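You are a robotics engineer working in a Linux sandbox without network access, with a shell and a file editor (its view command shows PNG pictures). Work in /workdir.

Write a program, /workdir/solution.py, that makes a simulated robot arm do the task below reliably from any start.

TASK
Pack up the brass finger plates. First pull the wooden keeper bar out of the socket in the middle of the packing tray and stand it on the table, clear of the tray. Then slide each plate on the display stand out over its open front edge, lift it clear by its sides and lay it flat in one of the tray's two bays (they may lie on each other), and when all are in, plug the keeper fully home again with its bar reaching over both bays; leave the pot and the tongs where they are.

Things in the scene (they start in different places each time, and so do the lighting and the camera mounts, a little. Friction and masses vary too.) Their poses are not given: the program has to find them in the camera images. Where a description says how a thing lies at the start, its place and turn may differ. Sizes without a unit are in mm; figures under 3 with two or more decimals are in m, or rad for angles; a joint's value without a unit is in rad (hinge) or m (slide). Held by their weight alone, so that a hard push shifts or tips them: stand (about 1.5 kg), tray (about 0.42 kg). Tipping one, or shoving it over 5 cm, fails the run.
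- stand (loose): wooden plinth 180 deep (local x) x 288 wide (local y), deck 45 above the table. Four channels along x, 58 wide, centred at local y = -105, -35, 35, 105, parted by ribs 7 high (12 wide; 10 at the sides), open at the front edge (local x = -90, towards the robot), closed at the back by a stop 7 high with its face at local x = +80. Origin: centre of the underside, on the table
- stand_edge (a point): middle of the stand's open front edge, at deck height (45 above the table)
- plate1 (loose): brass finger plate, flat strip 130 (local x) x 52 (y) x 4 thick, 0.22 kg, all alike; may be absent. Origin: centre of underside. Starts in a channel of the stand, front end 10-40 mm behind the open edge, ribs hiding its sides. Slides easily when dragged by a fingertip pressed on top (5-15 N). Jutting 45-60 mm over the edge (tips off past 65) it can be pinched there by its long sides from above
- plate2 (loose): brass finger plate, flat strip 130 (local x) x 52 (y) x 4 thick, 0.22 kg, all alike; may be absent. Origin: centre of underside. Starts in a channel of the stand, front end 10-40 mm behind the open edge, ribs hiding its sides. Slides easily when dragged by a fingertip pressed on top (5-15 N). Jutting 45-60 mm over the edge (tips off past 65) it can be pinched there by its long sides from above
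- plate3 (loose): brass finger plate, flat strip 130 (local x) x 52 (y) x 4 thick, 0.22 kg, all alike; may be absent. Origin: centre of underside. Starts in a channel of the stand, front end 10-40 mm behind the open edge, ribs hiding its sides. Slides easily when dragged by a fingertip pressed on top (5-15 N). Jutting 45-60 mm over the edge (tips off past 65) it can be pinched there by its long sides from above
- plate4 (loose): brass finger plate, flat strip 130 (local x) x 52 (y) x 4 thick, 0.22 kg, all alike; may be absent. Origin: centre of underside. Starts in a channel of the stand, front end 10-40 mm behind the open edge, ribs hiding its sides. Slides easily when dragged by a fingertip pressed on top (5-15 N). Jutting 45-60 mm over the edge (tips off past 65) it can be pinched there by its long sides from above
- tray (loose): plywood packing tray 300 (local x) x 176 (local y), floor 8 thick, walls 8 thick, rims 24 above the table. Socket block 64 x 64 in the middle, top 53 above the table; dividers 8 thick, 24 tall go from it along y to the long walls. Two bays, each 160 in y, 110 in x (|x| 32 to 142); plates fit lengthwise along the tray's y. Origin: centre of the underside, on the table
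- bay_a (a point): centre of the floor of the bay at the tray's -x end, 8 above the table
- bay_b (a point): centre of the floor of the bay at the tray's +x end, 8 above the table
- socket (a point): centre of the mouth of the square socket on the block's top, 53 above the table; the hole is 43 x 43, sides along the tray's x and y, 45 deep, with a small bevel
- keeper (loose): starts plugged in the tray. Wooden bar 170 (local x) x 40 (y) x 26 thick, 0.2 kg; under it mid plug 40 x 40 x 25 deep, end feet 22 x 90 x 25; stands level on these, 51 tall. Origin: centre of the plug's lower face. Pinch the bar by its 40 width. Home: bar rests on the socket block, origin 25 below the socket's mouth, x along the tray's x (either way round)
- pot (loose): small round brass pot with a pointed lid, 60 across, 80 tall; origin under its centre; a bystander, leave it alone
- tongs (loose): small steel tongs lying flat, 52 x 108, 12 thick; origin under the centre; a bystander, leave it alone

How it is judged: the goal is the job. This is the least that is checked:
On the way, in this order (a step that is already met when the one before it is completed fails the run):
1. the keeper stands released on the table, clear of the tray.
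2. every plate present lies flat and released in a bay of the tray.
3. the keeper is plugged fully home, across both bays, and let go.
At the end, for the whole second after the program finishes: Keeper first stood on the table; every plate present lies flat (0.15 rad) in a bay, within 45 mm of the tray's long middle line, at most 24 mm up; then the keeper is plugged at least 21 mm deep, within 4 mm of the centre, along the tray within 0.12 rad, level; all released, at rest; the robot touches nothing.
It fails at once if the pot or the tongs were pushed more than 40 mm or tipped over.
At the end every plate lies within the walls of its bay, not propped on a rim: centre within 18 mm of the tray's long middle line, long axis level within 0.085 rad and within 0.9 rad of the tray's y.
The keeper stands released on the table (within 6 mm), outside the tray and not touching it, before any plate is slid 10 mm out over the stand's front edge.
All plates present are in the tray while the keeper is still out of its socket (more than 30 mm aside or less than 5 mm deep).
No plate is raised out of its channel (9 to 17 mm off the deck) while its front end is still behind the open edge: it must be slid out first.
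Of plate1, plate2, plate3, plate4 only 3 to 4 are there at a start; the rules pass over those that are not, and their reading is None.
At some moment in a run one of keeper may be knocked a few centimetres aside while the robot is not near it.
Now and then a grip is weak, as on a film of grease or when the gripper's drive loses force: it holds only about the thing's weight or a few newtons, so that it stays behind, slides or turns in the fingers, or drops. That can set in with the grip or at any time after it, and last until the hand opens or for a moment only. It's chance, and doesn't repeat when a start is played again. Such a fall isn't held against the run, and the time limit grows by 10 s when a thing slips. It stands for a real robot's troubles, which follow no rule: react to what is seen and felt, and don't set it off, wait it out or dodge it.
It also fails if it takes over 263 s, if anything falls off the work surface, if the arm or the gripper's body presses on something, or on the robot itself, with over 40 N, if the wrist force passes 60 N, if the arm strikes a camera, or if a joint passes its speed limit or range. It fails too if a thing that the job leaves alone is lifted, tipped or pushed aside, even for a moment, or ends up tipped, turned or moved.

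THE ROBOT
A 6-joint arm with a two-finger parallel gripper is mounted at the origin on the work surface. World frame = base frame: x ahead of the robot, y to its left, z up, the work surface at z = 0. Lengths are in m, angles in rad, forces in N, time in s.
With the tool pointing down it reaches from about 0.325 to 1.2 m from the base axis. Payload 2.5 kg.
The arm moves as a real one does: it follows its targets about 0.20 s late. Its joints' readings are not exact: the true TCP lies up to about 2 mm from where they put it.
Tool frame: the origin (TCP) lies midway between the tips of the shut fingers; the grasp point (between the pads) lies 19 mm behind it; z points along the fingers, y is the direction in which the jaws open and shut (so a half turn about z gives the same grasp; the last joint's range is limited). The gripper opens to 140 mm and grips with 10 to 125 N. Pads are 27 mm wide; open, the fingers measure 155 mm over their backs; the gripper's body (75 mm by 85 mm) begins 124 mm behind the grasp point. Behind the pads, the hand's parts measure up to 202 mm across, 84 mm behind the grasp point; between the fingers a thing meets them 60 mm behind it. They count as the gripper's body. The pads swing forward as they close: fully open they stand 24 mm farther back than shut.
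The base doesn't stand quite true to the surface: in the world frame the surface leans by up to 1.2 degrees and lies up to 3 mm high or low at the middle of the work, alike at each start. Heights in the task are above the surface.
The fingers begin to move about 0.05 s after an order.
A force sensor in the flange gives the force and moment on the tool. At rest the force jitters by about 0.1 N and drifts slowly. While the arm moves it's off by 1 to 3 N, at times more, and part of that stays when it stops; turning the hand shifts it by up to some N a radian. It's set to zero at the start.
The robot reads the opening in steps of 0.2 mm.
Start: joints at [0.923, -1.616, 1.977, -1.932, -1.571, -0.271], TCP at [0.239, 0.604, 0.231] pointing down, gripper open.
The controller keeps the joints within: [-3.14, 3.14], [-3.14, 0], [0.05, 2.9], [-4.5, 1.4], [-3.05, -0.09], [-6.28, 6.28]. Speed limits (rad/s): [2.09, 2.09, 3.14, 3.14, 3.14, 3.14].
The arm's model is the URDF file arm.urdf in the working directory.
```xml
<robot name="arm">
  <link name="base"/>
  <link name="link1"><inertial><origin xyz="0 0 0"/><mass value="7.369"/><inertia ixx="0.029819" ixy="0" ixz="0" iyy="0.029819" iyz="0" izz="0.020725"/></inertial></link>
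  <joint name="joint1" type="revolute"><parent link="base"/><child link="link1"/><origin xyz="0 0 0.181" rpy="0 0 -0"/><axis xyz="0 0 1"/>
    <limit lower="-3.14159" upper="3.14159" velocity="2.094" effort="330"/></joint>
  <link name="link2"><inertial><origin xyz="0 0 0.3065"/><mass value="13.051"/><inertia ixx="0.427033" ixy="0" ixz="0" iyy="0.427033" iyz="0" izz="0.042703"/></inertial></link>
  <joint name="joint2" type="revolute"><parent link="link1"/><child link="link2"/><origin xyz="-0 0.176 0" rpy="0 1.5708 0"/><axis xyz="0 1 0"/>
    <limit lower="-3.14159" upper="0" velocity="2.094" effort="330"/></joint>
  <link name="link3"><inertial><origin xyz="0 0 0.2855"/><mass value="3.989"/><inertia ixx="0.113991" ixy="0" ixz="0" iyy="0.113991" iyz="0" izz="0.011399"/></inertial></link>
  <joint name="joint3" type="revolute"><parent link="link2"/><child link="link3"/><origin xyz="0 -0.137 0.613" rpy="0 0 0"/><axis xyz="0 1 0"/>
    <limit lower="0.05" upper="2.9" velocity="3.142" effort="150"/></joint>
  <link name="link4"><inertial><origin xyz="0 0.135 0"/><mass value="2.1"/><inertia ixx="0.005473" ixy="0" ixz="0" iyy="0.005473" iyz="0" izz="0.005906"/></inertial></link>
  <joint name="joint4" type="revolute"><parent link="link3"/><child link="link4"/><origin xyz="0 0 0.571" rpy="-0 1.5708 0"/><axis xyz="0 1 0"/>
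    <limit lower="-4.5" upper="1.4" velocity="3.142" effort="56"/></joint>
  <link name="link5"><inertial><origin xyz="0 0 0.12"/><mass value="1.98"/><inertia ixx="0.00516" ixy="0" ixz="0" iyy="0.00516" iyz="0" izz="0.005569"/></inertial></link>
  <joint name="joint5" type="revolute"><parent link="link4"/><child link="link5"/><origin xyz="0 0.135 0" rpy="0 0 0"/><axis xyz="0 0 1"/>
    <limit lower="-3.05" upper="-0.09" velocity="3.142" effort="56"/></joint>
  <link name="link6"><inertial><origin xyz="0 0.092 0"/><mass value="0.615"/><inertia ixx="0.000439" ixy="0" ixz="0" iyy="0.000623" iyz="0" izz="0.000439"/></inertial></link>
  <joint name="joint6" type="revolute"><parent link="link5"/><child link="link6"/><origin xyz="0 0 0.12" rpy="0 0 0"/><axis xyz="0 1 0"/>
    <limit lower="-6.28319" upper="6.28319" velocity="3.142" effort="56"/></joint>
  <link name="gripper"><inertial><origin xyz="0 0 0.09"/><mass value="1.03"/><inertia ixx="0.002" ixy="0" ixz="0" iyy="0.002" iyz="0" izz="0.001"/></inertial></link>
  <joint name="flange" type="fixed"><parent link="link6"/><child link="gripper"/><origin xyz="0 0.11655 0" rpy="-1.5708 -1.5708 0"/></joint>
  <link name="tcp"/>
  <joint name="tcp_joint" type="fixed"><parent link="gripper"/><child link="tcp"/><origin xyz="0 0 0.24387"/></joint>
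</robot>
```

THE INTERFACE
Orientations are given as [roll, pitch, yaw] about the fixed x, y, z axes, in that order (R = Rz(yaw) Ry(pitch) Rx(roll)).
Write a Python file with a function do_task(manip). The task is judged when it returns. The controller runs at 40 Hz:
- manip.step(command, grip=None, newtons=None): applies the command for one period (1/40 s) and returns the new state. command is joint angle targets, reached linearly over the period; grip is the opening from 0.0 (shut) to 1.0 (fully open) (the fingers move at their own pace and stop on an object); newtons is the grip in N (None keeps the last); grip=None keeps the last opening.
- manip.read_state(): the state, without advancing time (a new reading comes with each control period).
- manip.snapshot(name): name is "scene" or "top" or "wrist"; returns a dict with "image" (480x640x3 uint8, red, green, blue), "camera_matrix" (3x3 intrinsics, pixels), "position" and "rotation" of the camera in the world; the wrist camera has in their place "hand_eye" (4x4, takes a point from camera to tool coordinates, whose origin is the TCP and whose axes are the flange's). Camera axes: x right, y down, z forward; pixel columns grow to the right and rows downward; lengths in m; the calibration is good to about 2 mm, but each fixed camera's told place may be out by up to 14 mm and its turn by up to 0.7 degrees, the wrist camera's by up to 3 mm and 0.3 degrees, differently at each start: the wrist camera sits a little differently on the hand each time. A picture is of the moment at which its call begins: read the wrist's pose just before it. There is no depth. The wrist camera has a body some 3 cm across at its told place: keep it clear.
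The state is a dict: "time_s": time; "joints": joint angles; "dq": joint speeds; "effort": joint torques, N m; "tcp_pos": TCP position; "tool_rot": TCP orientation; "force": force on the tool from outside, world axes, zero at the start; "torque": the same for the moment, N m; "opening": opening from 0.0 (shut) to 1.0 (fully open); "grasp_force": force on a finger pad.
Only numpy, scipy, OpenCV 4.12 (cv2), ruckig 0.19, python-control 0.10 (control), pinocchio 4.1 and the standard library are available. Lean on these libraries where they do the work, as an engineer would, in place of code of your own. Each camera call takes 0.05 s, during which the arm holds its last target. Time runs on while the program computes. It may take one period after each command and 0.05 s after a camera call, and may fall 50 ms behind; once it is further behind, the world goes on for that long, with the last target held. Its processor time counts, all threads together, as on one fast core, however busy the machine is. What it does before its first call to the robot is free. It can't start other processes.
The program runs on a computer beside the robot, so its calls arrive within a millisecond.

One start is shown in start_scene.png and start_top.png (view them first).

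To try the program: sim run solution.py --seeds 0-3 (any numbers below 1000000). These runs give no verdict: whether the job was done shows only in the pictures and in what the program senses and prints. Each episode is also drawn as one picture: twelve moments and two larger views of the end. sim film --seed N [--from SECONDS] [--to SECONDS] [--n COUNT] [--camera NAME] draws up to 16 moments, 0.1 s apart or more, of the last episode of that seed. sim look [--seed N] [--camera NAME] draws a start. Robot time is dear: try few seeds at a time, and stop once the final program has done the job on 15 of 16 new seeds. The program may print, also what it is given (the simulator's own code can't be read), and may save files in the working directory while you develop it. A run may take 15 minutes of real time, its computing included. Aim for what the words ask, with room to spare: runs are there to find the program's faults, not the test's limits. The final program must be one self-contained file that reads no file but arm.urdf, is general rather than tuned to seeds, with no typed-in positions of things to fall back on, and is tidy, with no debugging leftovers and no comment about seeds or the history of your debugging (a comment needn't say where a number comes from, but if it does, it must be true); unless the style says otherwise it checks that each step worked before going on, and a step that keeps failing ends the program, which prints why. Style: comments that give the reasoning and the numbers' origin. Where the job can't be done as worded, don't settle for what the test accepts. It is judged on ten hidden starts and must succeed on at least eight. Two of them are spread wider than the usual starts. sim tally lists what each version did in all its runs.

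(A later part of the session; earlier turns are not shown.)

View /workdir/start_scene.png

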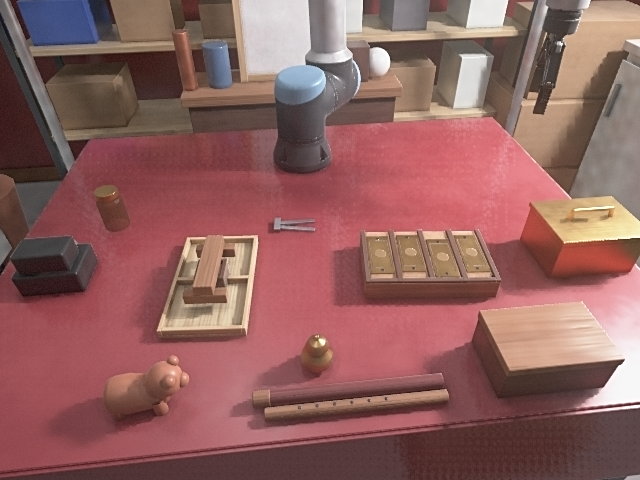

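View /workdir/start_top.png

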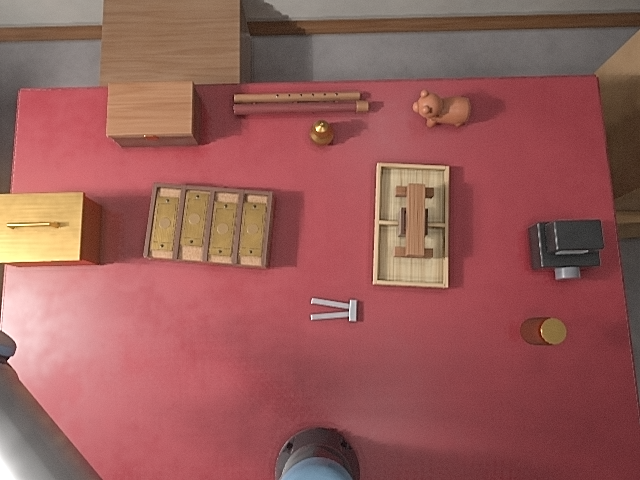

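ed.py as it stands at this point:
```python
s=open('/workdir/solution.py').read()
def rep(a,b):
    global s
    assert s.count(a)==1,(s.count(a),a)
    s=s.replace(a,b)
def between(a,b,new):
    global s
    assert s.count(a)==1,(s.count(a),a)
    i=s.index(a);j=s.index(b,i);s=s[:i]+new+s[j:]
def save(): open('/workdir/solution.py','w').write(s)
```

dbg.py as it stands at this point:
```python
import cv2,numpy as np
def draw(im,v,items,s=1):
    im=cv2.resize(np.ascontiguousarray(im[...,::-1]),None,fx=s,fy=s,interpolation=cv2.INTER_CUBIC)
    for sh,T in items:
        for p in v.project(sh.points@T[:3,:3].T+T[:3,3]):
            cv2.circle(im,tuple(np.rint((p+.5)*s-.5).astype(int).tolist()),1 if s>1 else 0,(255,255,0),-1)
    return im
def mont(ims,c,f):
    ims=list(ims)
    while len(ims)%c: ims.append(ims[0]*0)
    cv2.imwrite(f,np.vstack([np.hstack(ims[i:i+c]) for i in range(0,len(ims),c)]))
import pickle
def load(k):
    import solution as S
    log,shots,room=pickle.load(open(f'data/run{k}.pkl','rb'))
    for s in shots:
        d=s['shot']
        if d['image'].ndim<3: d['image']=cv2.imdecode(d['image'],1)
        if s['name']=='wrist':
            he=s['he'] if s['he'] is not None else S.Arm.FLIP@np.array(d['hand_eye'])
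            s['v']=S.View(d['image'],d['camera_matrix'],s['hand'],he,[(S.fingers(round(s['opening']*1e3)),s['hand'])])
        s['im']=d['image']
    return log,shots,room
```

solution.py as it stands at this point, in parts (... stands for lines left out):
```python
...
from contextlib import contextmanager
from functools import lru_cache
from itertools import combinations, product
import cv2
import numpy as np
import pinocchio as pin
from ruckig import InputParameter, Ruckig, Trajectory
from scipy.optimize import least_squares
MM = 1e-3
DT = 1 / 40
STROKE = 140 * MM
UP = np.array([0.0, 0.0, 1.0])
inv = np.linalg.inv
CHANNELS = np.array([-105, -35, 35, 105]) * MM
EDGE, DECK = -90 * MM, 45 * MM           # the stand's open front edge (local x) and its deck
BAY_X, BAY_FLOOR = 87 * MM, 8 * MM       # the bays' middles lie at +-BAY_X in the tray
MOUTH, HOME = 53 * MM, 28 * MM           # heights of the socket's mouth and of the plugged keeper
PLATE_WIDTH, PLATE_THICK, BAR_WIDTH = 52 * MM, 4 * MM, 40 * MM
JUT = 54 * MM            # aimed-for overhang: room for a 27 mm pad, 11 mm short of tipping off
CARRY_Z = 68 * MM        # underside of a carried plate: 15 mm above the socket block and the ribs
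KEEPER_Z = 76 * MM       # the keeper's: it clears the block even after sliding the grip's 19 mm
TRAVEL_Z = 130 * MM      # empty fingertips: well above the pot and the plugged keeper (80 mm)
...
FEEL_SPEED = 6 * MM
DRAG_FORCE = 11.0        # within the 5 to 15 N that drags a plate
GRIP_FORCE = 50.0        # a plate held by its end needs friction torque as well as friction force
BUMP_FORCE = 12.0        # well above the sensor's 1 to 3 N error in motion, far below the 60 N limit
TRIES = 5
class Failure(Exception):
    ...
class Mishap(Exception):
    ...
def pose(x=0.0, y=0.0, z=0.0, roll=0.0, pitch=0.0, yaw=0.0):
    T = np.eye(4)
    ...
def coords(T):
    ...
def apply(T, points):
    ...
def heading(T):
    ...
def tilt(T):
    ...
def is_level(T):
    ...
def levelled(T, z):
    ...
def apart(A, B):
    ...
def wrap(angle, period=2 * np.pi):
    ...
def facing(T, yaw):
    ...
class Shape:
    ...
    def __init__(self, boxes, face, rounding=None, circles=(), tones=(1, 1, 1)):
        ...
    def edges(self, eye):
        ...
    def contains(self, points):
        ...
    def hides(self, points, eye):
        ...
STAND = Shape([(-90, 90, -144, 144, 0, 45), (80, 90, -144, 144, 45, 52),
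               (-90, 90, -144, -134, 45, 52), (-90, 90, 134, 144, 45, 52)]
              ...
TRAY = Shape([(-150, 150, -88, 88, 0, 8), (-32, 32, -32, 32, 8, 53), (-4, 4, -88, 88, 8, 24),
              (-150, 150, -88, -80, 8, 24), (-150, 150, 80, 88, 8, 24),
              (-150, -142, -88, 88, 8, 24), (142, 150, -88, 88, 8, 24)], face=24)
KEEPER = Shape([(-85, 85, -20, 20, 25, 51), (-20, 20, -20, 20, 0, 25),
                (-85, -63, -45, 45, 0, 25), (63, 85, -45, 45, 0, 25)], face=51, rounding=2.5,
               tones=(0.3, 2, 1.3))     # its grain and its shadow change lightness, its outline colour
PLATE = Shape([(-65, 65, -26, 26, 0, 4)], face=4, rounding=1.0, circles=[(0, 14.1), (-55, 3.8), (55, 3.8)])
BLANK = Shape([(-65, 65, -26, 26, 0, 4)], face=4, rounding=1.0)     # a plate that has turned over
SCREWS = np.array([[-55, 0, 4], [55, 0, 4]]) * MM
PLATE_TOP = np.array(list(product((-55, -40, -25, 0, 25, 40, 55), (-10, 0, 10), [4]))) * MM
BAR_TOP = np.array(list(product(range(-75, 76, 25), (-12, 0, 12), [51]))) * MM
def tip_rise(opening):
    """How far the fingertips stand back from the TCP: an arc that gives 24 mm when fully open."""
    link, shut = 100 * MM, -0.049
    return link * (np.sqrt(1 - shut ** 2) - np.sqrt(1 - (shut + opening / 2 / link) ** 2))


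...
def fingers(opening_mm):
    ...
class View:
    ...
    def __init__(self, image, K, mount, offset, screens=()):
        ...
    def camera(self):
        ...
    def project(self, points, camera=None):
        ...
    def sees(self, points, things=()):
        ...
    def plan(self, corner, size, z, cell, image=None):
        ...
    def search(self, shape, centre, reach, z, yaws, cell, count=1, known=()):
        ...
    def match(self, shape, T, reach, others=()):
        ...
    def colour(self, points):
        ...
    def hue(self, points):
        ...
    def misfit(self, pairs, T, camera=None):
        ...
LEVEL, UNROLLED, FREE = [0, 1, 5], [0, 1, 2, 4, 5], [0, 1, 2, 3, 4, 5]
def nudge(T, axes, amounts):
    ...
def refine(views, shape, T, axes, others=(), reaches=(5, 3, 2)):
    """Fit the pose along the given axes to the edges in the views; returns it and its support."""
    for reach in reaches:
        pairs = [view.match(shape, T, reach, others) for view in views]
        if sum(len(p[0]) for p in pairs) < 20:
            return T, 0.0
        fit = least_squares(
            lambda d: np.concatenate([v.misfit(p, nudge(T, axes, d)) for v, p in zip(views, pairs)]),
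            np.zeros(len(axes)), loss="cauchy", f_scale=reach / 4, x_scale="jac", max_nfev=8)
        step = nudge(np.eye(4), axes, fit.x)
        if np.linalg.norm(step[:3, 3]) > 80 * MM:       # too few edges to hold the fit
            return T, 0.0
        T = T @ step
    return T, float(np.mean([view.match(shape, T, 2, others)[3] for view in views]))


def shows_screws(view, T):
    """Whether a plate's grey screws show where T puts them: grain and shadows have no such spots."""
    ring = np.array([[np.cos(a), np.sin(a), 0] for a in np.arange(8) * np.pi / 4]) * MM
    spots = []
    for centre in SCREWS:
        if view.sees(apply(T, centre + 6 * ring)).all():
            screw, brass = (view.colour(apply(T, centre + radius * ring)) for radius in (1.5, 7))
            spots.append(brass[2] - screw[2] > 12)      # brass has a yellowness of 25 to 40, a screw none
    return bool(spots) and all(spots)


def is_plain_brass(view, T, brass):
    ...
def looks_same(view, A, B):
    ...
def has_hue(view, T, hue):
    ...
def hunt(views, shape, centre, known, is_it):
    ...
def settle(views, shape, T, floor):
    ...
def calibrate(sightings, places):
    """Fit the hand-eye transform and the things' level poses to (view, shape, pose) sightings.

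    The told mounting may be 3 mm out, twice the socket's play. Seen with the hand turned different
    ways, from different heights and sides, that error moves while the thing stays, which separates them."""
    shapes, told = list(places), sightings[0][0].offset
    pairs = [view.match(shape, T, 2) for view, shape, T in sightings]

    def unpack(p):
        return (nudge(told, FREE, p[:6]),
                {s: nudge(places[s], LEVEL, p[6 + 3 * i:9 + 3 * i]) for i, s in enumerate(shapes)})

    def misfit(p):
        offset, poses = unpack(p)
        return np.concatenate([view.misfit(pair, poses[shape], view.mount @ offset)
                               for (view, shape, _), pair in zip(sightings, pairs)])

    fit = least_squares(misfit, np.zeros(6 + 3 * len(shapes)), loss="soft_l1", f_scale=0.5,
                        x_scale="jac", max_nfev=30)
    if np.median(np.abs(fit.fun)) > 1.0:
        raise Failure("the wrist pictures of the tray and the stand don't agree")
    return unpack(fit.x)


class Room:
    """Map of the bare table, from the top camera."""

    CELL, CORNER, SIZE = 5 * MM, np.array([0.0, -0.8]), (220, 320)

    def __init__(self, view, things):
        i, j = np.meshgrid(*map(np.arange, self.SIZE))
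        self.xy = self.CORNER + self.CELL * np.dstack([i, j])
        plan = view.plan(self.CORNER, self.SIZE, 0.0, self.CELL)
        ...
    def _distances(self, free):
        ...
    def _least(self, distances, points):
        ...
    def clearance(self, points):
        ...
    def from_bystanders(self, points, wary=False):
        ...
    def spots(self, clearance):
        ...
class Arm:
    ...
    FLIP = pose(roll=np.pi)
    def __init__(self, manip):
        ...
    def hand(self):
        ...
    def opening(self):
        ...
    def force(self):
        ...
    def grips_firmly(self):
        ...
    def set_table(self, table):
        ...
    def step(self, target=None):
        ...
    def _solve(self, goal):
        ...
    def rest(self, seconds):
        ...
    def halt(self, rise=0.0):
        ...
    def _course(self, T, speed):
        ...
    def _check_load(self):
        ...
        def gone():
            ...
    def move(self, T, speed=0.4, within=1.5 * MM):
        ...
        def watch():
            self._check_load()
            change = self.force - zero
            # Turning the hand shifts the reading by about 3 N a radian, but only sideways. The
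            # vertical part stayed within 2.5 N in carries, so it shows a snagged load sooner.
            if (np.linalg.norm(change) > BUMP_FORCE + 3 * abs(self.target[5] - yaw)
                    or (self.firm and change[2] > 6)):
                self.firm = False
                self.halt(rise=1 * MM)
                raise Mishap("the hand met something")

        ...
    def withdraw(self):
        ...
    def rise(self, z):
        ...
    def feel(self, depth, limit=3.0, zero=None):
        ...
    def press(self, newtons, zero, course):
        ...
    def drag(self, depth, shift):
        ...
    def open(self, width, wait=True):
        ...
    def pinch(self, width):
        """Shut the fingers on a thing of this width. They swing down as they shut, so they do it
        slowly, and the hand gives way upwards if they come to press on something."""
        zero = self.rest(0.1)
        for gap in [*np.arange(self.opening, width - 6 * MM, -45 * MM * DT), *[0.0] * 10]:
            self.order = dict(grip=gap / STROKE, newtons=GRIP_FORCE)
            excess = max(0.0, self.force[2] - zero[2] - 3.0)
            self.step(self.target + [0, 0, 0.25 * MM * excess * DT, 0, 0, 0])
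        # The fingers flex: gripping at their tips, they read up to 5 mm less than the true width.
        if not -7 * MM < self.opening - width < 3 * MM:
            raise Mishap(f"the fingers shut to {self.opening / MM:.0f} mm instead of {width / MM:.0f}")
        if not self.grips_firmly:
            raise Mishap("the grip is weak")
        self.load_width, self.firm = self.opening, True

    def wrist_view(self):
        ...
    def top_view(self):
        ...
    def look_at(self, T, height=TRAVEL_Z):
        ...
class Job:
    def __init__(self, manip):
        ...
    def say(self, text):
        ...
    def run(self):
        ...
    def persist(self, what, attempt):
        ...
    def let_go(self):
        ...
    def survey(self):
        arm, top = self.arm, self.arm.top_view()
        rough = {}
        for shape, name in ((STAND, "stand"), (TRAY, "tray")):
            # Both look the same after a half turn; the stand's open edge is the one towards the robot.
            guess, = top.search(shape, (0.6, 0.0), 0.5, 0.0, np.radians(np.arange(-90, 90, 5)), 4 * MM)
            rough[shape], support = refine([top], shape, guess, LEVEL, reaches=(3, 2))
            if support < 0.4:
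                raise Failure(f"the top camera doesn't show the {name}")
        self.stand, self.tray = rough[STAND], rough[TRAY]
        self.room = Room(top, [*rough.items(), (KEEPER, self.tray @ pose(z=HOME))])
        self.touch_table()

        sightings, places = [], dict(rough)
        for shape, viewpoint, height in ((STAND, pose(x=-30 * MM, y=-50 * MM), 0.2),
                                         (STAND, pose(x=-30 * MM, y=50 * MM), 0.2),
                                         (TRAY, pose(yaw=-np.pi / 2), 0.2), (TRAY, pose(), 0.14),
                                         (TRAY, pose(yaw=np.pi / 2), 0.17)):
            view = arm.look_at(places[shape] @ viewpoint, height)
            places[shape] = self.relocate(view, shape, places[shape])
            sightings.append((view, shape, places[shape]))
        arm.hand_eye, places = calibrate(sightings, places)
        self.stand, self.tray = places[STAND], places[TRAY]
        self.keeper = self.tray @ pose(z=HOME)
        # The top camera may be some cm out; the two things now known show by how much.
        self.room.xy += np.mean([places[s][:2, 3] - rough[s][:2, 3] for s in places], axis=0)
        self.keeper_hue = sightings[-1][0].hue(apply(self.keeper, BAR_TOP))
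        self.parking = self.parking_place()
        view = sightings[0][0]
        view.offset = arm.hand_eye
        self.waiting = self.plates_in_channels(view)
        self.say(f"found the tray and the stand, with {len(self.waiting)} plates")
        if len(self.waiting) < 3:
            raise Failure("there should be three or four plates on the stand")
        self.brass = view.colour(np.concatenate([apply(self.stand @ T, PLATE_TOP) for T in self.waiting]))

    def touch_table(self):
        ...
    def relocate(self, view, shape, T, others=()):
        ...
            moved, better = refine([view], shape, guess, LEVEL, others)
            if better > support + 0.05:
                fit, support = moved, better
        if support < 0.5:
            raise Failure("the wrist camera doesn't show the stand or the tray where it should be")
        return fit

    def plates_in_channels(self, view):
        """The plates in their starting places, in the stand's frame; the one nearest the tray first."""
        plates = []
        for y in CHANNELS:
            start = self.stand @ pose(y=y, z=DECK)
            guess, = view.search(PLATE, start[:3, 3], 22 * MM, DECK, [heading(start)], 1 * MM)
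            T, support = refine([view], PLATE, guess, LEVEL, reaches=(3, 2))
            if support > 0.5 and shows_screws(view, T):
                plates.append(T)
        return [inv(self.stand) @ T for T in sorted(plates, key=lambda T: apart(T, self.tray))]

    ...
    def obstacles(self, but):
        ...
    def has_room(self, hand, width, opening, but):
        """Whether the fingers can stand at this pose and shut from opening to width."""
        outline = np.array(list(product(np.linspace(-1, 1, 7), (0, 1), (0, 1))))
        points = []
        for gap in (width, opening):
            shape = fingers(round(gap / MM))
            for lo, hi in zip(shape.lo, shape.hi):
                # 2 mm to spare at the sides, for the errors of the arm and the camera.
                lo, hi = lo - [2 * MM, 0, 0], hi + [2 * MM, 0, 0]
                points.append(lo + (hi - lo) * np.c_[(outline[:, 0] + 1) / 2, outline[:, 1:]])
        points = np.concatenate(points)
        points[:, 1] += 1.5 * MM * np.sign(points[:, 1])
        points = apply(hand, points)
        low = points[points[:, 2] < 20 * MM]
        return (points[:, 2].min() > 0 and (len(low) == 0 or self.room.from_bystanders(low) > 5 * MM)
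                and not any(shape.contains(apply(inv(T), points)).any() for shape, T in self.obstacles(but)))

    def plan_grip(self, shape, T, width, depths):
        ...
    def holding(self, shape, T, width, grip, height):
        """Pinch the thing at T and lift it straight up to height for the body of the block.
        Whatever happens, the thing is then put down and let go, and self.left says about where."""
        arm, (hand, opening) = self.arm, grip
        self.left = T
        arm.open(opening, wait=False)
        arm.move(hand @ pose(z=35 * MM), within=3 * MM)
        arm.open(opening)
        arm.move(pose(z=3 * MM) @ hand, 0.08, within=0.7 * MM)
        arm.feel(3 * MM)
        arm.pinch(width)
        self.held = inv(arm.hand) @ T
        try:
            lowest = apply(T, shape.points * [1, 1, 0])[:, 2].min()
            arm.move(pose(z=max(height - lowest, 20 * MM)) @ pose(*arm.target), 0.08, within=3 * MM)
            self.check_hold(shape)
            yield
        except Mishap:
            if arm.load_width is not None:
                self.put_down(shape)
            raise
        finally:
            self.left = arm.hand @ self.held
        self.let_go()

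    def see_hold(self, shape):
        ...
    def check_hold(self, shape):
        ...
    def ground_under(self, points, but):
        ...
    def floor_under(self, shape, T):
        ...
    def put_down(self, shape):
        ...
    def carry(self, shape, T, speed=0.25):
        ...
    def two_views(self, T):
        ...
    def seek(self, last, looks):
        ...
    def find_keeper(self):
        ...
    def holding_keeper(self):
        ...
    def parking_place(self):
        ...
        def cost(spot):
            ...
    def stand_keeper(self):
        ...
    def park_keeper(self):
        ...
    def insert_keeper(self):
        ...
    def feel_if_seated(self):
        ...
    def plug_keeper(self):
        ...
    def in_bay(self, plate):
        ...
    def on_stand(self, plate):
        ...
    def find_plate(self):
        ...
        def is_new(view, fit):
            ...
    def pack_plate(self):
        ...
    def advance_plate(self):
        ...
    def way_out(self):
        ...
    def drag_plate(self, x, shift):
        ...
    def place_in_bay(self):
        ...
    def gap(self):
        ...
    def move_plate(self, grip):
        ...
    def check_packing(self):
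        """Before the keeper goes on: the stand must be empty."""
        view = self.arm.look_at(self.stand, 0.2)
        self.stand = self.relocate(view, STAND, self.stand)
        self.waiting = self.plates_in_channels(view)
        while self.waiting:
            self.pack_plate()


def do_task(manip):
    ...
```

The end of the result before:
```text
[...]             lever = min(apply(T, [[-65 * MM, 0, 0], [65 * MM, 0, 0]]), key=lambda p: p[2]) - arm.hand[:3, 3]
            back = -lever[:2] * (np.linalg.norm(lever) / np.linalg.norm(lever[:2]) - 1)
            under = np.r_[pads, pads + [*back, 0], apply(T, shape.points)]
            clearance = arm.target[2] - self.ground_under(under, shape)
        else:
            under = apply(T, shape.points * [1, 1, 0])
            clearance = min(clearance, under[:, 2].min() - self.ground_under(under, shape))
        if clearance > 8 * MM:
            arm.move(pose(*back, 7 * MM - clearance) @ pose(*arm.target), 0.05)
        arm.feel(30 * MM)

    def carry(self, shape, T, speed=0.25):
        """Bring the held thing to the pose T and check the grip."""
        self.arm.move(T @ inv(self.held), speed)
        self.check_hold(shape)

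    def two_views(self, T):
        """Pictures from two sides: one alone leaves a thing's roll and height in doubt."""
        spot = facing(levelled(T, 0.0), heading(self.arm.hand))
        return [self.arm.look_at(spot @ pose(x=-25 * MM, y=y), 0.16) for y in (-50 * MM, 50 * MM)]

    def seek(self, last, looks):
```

```bash
cd /workdir; python3 - <<'E'
from ed import *
between("    def plates_in_channels","        return [inv(self.stand) @ T for T in sorted",'''    def plates_in_channels(self, views):
        """The plates in their starting places, in the stand's frame; the one nearest the tray first."""
        plates = []
        for y in CHANNELS:
            start = self.stand @ pose(y=y, z=DECK)
            for view in views:      # a glint or a finger may spoil one picture of a plate
                guess, = view.search(PLATE, start[:3, 3], 22 * MM, DECK, [heading(start)], 1 * MM)
                T, support = refine([view], PLATE, guess, LEVEL, reaches=(3, 2))
                if support > 0.5 and shows_screws(view, T) and apart(T, start) < 25 * MM:
                    plates.append(T)
                    break
''')
rep("""        view = sightings[0][0]
        view.offset = arm.hand_eye
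        self.waiting = self.plates_in_channels(view)
""","""        views = [view for view, shape, _ in sightings if shape is STAND]
        for view in views:
            view.offset = arm.hand_eye
        self.waiting = self.plates_in_channels(views)
""")
rep("self.brass = view.colour(","self.brass = views[0].colour(")
rep("self.plates_in_channels(view)","self.plates_in_channels([view])")
rep("yellowness of 25 to 40","yellowness of about 30")
rep("by about 3 N a radian, but only sideways. The\n            # vertical","by a few N a radian, mostly sideways. The\n            # vertical")
rep("they read up to 5 mm less","they read some 3 mm less")
rep("an arc that gives 24 mm when fully open.","taken as a 100 mm arc, 24 mm when fully open.")
rep("# 2 mm to spare at the sides, for the errors of the arm and the camera.\n                lo, hi = lo - [2 * MM, 0, 0], hi + [2 * MM, 0, 0]\n","lo, hi = lo - [2 * MM, 0, 0], hi + [2 * MM, 0, 0]\n")
rep('''shut from opening to width."""''','''shut from opening to width,
        with up to 2 mm to spare beside them for the errors of the arm and the camera."""''')
rep("Whatever happens, the thing is then put down and let go, and self.left says about where.","It is let go afterwards, or put down after a mishap; self.left says about where.")
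rep("            # Both look the same after a half turn; the stand's open edge is the one towards the robot.\n","            # Search the whole square metre ahead of the robot. Half a turn of headings is enough:\n            # the tray is symmetric, and the stand's open edge is the one towards the robot.\n")
rep("    CELL, CORNER, SIZE = 5 * MM, np.array([0.0, -0.8]), (220, 320)","    CELL, CORNER, SIZE = 5 * MM, np.array([0.0, -0.8]), (220, 320)      # 1.1 m ahead, 0.8 m to each side")
rep('''"""Fit the pose along the given axes to the edges in the views; returns it and its support."""''','''"""Fit the pose along the given axes to the edges in the views, searching ever fewer pixels.

    Returns it and its support: the share of its edges that the pictures bear out. Right fits
    mostly reach 0.7 to 1, wrong ones seldom 0.6; the thresholds on support come from that."""''')
save()
E
python3 -c "import solution"; grep -c DBG solution.py; md5sum solution.py; sim run solution.py --seeds 100-103
```

```text
0
4c76145caa755233a4123b9b71060143  solution.py
seed 100: ran (172.59 s, 2.09 s of it while the program computed)
  peaks (forces smoothed over 0.04 s; joint_speed as a share of its limit): {'wrist_N': 23.39, 'joint_speed': 0.66}
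  printed:
    [ 36.2 s] found the tray and the stand, with 4 plates
    [ 50.7 s] the keeper stands on the table
    [ 75.9 s] plate 1 lies in its bay
    [100.8 s] plate 2 lies in its bay
    [125.5 s] plate 3 lies in its bay
    [150.4 s] plate 4 lies in its bay
    [169.1 s] the plug went 24.0 mm deep
    [171.2 s] done: 4 plates packed and the keeper is home
seed 101: ran (148.28 s, 1.46 s of it while the program computed)
  peaks (forces smoothed over 0.04 s; joint_speed as a share of its limit): {'wrist_N': 23.36, 'joint_speed': 0.66}
  printed:
    [ 35.8 s] found the tray and the stand, with 3 plates
    [ 50.2 s] the keeper stands on the table
    [ 75.5 s] plate 1 lies in its bay
    [100.6 s] plate 2 lies in its bay
    [125.8 s] plate 3 lies in its bay
    [144.8 s] the plug went 24.0 mm deep
    [146.9 s] done: 3 plates packed and the keeper is home
seed 102: ran (151.72 s, 3.02 s of it while the program computed)
  peaks (forces smoothed over 0.04 s; joint_speed as a share of its limit): {'wrist_N': 15.2, 'joint_speed': 0.68}
  printed:
    [ 37.6 s] found the tray and the stand, with 3 plates
    [ 51.8 s] the keeper stands on the table
    [ 77.0 s] plate 1 lies in its bay
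    [101.9 s] plate 2 lies in its bay
    [126.8 s] plate 3 lies in its bay
    [134.4 s] found the keeper 37 mm from its last place, tilted 0.00 rad
    [148.2 s] the plug went 23.9 mm deep
    [150.4 s] done: 3 plates packed and the keeper is home
seed 103: ran (154.4 s, 3.7 s of it while the program computed)
  peaks (forces smoothed over 0.04 s; joint_speed as a share of its limit): {'wrist_N': 24.51, 'joint_speed': 0.67}
  printed:
    [ 36.9 s] found the tray and the stand, with 3 plates
    [ 51.6 s] the keeper stands on the table
    [ 76.4 s] plate 1 lies in its bay
    [100.9 s] plate 2 lies in its bay
    [126.0 s] plate 3 lies in its bay
    [136.8 s] found the keeper 64 mm from its last place, tilted 0.00 rad
    [150.9 s] the plug went 23.9 mm deep
    [153.1 s] done: 3 plates packed and the keeper is home
seed 100 drawn, picture: /workdir/pics/film_26_100.png
seed 101 drawn, picture: /workdir/pics/film_26_101.png
seed 102 drawn, picture: /workdir/pics/film_26_102.png
seed 103 drawn, picture: /workdir/pics/film_26_103.png
4 run
```

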